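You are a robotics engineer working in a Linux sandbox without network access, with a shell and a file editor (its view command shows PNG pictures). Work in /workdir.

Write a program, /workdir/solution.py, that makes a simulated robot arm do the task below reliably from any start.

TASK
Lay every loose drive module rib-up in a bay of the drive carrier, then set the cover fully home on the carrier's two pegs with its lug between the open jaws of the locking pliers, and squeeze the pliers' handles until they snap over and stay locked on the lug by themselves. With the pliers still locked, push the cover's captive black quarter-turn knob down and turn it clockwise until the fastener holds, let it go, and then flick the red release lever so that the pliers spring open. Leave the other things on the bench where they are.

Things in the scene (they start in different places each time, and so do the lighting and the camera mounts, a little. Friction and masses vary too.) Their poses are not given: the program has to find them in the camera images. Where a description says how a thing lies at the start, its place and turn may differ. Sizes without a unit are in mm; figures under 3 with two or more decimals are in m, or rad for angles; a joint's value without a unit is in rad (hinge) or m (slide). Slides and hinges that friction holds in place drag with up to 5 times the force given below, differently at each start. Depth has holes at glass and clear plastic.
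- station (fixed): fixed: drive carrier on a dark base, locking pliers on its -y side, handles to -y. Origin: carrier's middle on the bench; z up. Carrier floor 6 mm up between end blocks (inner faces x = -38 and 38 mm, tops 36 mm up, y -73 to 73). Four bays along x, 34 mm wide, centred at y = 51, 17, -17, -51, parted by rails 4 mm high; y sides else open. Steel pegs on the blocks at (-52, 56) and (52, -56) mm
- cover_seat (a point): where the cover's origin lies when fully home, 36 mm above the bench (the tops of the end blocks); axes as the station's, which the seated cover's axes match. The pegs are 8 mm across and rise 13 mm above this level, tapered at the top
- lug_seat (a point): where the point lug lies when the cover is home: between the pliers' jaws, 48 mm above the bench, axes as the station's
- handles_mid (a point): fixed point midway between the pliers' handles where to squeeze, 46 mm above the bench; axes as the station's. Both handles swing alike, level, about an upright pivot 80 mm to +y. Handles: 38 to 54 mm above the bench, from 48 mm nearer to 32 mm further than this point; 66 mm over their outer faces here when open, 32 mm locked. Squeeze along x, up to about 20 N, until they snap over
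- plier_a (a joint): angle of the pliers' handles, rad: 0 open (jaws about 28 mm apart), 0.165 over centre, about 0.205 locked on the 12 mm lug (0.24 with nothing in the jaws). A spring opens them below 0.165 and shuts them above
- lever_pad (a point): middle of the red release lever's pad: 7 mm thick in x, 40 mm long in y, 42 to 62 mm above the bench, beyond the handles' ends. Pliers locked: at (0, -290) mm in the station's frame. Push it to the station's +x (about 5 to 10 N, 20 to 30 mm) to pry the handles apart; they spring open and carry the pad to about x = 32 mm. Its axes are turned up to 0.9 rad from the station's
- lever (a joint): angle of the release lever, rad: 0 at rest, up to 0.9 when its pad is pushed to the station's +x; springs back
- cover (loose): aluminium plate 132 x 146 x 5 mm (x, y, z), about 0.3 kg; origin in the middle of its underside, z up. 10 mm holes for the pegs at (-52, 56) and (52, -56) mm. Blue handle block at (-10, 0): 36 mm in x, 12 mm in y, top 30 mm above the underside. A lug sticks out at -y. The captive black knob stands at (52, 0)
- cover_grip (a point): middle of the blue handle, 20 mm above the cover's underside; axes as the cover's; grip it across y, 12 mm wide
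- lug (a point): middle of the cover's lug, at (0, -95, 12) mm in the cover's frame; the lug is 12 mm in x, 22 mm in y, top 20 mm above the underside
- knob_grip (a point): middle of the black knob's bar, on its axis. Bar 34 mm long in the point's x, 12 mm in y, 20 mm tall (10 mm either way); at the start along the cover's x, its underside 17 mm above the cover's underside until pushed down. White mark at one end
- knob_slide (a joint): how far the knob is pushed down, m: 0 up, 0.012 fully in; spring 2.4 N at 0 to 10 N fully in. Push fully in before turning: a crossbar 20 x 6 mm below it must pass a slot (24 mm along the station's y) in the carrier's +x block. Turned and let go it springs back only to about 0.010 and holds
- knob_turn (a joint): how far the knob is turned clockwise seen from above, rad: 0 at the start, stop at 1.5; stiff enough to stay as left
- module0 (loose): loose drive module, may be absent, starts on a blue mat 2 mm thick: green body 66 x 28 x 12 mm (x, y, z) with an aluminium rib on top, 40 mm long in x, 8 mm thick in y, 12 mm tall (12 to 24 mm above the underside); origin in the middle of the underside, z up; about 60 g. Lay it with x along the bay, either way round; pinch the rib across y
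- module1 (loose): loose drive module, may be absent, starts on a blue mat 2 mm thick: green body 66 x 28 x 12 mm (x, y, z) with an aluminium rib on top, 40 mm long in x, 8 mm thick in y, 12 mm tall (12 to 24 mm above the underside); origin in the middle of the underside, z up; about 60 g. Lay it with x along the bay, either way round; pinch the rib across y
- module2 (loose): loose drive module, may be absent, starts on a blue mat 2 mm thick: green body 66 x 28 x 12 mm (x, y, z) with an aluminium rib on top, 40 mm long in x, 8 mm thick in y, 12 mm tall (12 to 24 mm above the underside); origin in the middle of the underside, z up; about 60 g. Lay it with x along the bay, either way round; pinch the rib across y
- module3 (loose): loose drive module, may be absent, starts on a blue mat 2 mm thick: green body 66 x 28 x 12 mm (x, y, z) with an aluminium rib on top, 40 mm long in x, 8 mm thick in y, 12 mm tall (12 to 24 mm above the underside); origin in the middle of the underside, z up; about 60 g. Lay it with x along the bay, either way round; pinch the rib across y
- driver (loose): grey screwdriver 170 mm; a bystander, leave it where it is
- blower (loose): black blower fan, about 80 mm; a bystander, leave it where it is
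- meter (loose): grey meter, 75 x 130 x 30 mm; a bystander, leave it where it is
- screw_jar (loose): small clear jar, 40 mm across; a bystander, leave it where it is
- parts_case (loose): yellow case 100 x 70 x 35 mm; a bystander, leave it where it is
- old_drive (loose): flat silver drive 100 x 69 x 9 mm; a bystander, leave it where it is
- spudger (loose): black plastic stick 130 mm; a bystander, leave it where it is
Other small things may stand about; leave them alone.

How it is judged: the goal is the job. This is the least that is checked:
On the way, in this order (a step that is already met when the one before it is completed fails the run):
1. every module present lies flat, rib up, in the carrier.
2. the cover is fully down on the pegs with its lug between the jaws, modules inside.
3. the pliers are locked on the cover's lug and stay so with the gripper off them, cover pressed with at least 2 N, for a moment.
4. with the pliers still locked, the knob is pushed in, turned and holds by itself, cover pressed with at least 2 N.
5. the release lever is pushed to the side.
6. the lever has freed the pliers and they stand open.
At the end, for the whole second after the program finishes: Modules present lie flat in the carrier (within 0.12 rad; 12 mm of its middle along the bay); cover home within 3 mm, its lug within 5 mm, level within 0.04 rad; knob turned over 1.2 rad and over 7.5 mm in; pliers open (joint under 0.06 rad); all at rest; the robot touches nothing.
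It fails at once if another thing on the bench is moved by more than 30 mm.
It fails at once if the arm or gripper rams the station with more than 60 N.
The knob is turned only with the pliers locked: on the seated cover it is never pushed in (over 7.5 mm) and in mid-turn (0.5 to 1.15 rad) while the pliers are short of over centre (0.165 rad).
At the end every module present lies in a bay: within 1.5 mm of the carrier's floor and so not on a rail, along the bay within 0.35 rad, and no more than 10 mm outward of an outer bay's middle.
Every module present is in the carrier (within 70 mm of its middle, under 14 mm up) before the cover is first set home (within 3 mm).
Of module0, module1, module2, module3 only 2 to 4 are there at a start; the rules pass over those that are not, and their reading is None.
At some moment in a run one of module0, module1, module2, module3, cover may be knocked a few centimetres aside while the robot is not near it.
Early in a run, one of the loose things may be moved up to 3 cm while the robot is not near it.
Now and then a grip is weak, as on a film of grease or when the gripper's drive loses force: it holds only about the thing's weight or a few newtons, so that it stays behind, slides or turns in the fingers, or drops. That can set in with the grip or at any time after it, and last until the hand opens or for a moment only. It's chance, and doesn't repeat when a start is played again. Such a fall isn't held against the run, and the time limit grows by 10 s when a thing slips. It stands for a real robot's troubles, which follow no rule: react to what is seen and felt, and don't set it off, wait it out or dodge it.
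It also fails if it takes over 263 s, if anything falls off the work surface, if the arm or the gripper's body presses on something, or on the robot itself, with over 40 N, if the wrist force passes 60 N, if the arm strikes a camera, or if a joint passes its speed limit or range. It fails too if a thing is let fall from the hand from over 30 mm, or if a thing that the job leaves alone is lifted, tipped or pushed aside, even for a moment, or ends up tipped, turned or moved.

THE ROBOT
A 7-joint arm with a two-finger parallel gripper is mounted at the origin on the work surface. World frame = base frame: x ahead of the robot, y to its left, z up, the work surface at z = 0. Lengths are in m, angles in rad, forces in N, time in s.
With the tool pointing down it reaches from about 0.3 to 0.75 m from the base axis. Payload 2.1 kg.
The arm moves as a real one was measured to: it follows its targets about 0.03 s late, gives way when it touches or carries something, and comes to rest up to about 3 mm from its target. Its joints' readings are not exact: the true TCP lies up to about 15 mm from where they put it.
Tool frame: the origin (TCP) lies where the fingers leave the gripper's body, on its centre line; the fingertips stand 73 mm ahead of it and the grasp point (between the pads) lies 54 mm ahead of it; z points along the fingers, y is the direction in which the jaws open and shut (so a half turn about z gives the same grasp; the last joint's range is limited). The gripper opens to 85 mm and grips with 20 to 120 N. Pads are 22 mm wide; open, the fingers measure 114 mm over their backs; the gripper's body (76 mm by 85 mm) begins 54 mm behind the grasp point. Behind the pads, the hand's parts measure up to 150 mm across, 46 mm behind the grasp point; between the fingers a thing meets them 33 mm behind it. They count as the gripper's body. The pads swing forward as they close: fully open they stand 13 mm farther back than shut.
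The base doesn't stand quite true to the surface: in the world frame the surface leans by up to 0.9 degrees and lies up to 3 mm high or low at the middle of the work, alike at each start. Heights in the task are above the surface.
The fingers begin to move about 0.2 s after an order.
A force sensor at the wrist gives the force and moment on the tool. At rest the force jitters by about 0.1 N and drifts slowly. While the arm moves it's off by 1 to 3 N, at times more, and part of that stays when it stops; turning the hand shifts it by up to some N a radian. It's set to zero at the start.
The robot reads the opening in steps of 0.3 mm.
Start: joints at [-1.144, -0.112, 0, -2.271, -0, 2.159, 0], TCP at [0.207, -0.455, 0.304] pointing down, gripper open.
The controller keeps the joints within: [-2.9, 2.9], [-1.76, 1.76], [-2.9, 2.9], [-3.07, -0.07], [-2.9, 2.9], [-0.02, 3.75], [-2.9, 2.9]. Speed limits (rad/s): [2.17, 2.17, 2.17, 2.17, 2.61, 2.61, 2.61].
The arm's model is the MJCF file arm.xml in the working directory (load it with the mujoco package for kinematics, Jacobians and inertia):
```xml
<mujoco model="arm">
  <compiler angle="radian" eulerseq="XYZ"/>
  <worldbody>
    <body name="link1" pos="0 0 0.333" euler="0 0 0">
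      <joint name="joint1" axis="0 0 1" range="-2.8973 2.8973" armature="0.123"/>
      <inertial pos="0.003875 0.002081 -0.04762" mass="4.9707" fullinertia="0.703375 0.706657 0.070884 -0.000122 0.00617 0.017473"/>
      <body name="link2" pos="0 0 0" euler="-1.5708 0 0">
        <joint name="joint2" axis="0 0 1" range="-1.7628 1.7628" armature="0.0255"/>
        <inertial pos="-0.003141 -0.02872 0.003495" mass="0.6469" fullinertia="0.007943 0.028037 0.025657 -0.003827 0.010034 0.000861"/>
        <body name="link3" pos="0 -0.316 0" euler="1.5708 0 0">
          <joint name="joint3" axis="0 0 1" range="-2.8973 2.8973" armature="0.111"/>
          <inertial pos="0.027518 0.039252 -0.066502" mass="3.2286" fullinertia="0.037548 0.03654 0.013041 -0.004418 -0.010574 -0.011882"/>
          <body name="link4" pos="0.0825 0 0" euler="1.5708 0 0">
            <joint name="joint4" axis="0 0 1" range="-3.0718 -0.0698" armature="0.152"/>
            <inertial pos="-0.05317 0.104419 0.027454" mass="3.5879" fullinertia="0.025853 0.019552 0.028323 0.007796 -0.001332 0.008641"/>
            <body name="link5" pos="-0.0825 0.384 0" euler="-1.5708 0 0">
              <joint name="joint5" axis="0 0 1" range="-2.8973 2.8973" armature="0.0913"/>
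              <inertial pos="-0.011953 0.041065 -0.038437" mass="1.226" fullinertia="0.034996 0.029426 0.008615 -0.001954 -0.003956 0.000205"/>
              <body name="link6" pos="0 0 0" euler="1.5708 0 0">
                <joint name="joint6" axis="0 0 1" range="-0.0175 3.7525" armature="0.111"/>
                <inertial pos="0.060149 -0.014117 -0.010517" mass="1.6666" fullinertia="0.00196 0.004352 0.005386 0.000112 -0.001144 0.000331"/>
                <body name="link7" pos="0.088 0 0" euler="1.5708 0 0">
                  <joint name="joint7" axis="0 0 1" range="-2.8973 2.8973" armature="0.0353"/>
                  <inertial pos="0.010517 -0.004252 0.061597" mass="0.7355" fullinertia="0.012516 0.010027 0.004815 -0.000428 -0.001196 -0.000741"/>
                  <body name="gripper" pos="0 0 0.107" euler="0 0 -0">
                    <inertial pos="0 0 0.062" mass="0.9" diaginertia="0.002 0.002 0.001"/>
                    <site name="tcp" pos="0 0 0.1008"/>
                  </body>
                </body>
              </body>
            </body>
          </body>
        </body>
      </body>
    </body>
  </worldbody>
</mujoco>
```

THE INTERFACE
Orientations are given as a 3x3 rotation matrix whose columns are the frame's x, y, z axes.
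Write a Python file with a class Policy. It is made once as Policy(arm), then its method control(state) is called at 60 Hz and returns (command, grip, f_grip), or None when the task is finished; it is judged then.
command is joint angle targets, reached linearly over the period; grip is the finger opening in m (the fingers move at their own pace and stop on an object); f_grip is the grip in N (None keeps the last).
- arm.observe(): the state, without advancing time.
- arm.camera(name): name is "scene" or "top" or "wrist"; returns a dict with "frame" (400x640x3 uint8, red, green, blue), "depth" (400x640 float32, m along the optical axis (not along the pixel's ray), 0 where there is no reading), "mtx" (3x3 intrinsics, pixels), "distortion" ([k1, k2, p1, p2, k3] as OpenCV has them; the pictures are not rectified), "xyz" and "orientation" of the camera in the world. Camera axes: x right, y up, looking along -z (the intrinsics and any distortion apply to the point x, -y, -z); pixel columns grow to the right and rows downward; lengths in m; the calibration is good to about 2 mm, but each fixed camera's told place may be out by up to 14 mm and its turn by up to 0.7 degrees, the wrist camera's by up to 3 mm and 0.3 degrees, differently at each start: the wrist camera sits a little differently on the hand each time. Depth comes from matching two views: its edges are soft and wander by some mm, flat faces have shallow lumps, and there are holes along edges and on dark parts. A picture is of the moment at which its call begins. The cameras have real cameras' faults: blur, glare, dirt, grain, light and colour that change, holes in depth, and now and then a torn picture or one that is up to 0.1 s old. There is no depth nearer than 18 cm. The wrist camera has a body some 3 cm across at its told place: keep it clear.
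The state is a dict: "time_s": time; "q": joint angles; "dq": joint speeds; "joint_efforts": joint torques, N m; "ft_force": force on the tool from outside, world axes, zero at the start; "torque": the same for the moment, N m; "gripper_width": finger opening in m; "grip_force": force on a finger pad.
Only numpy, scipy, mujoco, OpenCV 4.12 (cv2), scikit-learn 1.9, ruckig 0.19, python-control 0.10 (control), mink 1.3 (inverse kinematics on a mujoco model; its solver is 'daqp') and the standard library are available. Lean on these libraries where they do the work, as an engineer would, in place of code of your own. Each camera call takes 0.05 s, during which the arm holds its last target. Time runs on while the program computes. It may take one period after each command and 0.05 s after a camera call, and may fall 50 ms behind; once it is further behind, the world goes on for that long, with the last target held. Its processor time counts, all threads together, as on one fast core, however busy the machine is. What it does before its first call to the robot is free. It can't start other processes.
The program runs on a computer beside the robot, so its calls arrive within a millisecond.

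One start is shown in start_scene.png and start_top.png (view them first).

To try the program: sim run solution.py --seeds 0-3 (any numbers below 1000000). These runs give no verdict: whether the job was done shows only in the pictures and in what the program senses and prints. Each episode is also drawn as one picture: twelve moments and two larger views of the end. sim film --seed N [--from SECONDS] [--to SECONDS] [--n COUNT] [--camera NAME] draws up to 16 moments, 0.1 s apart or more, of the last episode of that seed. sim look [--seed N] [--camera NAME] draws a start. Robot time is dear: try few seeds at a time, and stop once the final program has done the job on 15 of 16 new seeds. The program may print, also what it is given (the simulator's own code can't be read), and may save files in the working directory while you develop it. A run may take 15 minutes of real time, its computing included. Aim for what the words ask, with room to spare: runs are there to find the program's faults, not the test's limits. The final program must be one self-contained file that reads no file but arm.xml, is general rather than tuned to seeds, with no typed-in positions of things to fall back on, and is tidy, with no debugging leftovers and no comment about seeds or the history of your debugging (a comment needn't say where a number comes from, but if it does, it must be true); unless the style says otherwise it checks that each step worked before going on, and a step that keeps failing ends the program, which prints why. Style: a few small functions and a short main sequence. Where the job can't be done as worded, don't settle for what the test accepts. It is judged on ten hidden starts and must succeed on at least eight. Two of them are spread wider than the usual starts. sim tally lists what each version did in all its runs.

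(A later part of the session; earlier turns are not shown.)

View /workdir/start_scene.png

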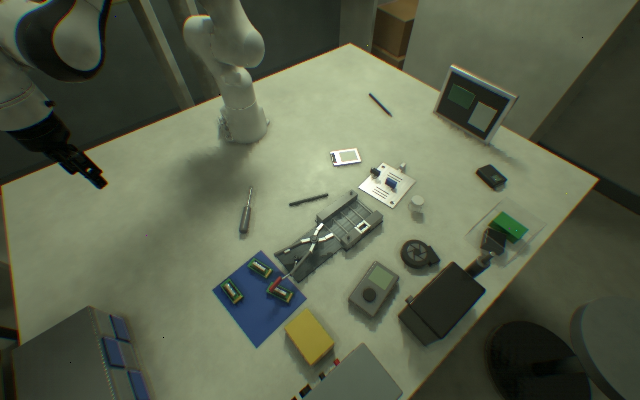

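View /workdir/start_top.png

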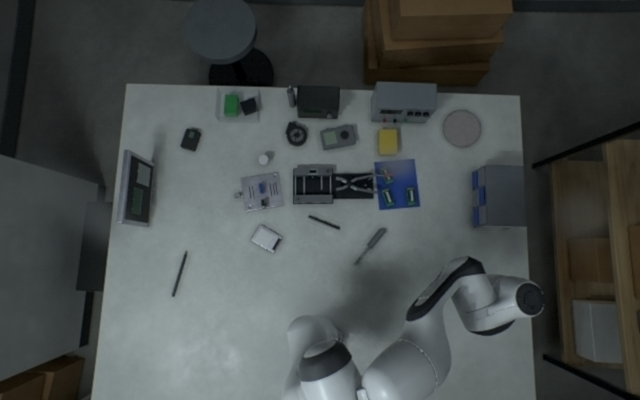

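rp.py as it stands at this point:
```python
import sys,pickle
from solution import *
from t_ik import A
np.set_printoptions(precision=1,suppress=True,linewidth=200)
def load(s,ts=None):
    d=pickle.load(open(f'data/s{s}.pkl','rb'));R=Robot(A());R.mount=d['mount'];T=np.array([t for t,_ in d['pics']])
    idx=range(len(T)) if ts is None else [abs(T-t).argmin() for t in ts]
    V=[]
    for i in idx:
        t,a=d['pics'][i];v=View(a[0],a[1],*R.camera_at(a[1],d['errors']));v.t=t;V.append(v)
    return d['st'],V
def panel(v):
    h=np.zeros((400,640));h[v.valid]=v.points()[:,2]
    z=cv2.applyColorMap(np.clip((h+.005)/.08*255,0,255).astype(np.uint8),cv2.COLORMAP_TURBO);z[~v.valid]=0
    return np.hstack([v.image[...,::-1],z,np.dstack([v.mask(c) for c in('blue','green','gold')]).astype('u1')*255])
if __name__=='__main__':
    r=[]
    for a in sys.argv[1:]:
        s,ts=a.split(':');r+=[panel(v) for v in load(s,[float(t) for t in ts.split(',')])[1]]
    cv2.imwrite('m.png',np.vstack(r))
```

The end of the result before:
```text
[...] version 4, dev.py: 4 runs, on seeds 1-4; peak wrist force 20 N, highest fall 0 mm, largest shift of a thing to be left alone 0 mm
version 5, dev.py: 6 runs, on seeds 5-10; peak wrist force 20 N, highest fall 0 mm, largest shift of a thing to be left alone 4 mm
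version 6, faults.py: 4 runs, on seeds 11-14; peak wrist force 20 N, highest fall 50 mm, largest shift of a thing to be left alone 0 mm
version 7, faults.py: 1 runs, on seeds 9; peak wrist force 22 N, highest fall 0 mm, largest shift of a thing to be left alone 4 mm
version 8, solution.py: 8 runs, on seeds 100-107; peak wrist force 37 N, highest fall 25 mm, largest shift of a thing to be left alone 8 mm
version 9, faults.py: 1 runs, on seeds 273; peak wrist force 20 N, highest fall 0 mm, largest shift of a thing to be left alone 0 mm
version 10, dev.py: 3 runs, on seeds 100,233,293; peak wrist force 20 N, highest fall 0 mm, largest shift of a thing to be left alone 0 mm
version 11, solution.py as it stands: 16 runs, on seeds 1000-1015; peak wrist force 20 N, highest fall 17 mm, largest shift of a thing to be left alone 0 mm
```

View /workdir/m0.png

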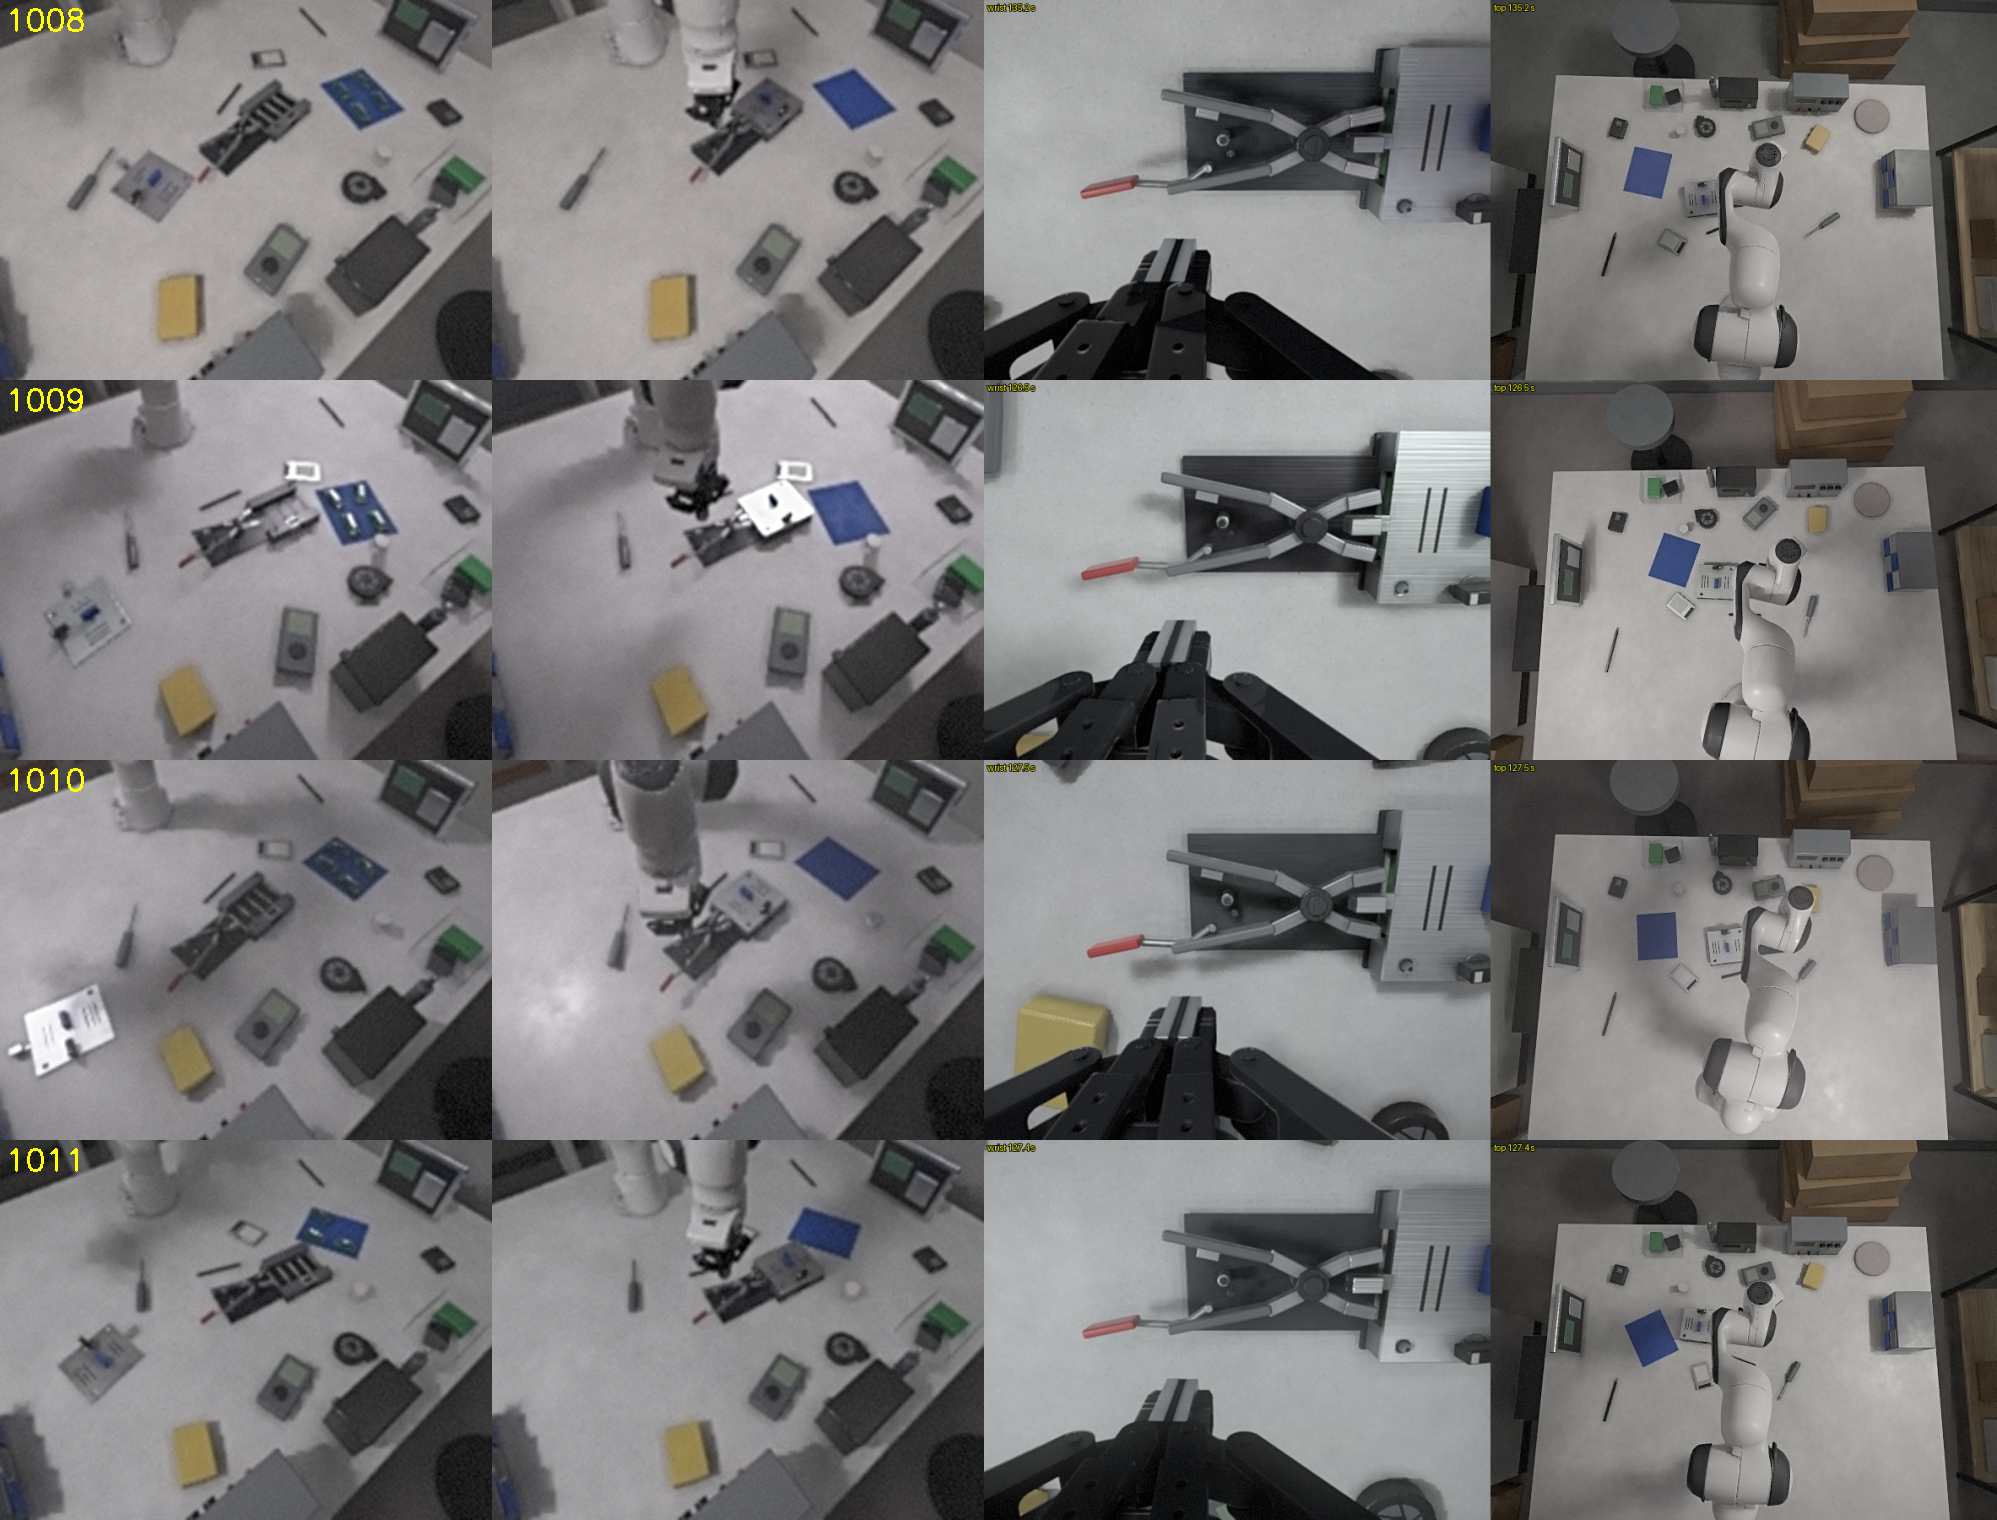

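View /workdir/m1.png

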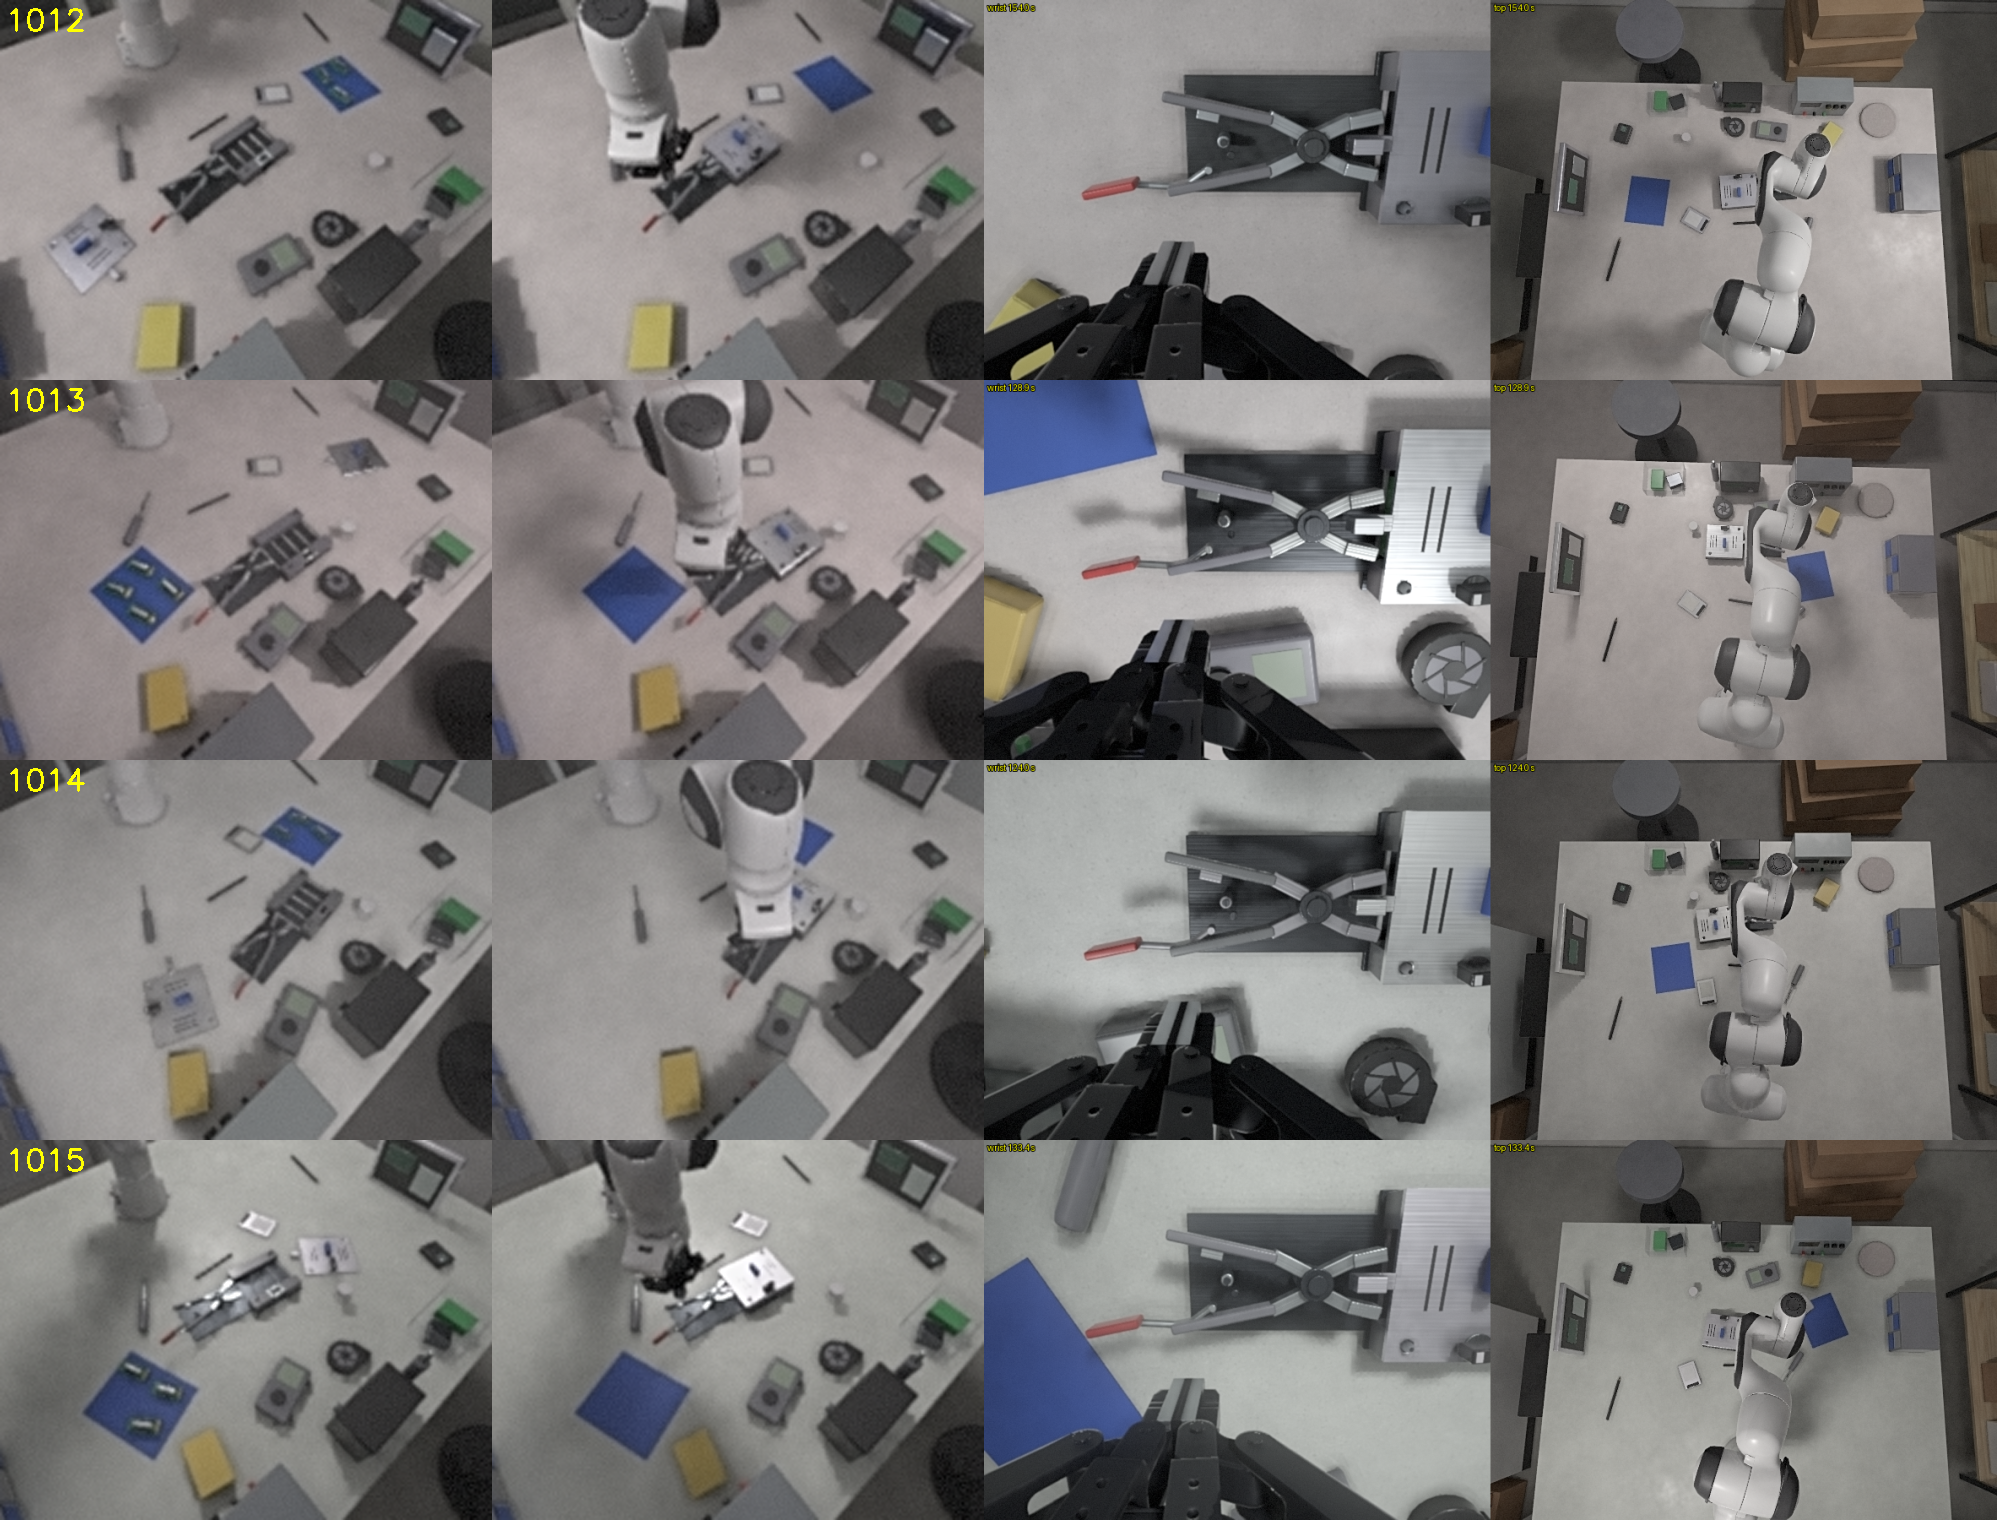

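```bash
cd /workdir; f=$(sim film --seed 1012 --from 88.5 --to 96 --n 16 --camera wrist | cut -d' ' -f2); cp $f m.png; python - <<'E'
from rp import *
st,V=load(9);print([round(v.t) for v in V])
def om(vs):
    H=np.zeros((620,1250,3),'u1')
    for v in vs:
        P=v.points();c=v.image[v.valid][:,::-1];o=P[:,2].argsort();P=P[o];c=c[o]
        i=((.82-P[:,0])*1e3).astype(int);j=((.6-P[:,1])*1e3).astype(int);k=(i>=0)&(i<619)&(j>=0)&(j<1249)
        for a in(1,0):
            for b in(1,0):H[i[k]+a,j[k]+b]=c[k]
    return H
late=[v for v in V[10:] if v.pose[2,3]>.4];a,b=om(V[:4]),om(late)
cv2.imwrite('m0.png',np.vstack([a,np.dstack([a[...,1],a[...,1],b[...,1]])]))
E
f=$(sim film --seed 9 --from 95 --to 112 --n 12 --camera scene | cut -d' ' -f2); cp $f m1.png
```

View /workdir/m.png

View /workdir/m0.png

View /workdir/m1.png

```text
[2, 4, 6, 7, 11, 12, 15, 18, 19, 22, 24, 31, 38, 45, 57, 59, 71, 73, 85, 87, 89, 91, 93, 96, 114, 124, 133, 134, 146, 147, 157, 164]
```

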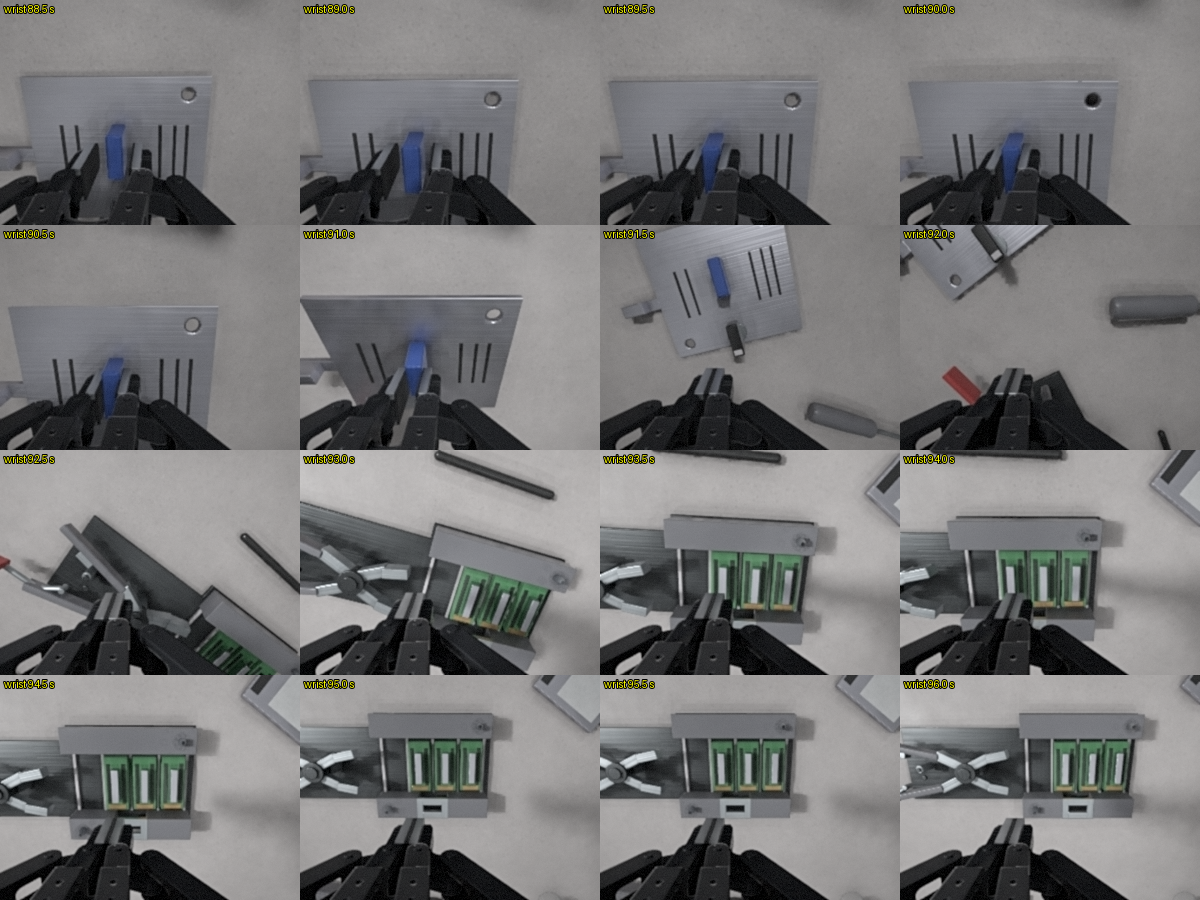

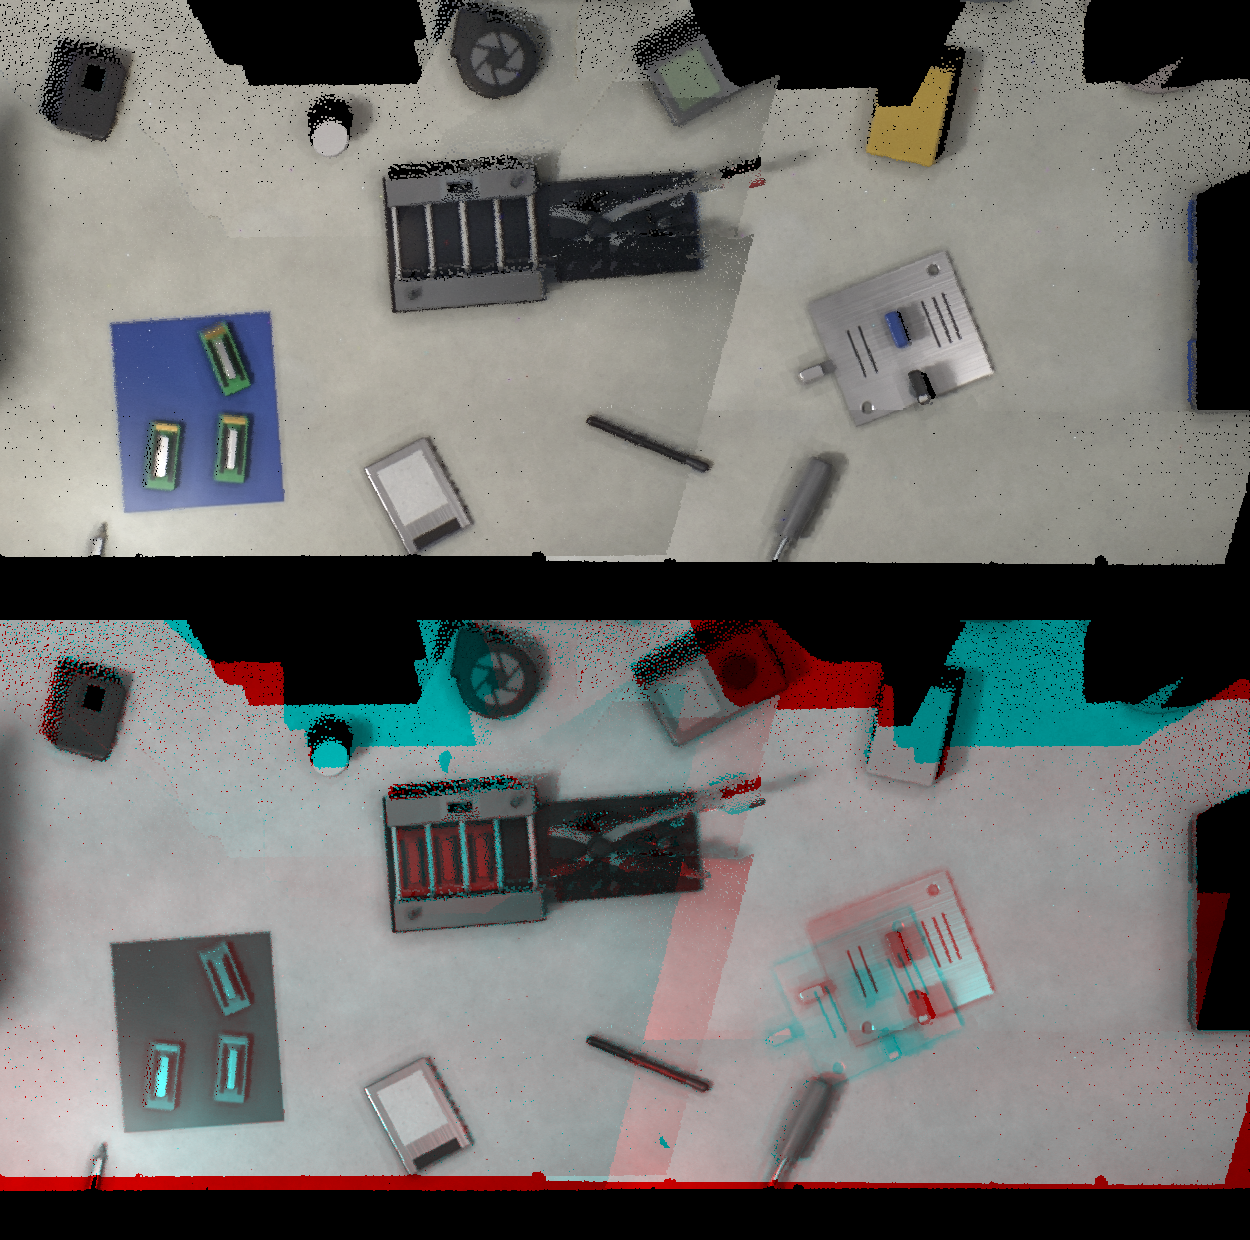

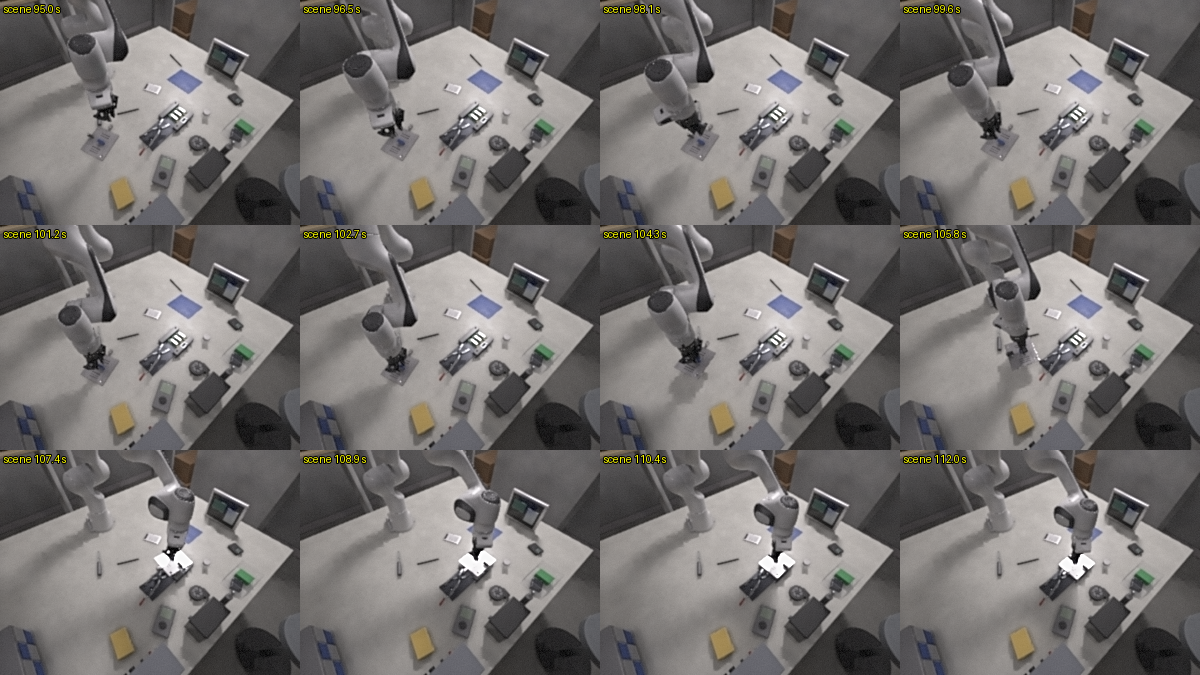

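```bash
cd /workdir; mkdir -p scratch; for f in *.py *.sh *.txt m*.png data looks; do [ $f = solution.py ] || mv $f scratch/; done; rm -rf __pycache__; ls; md5sum solution.py; wc -l solution.py; grep -n -i -e seed -e 'open(' -e pickle solution.py
```

```text
arm.xml
pics
scratch
solution.py
start_scene.png
start_top.png
069c18197aea11b6a28fa8f989eea48b  solution.py
790 solution.py
```

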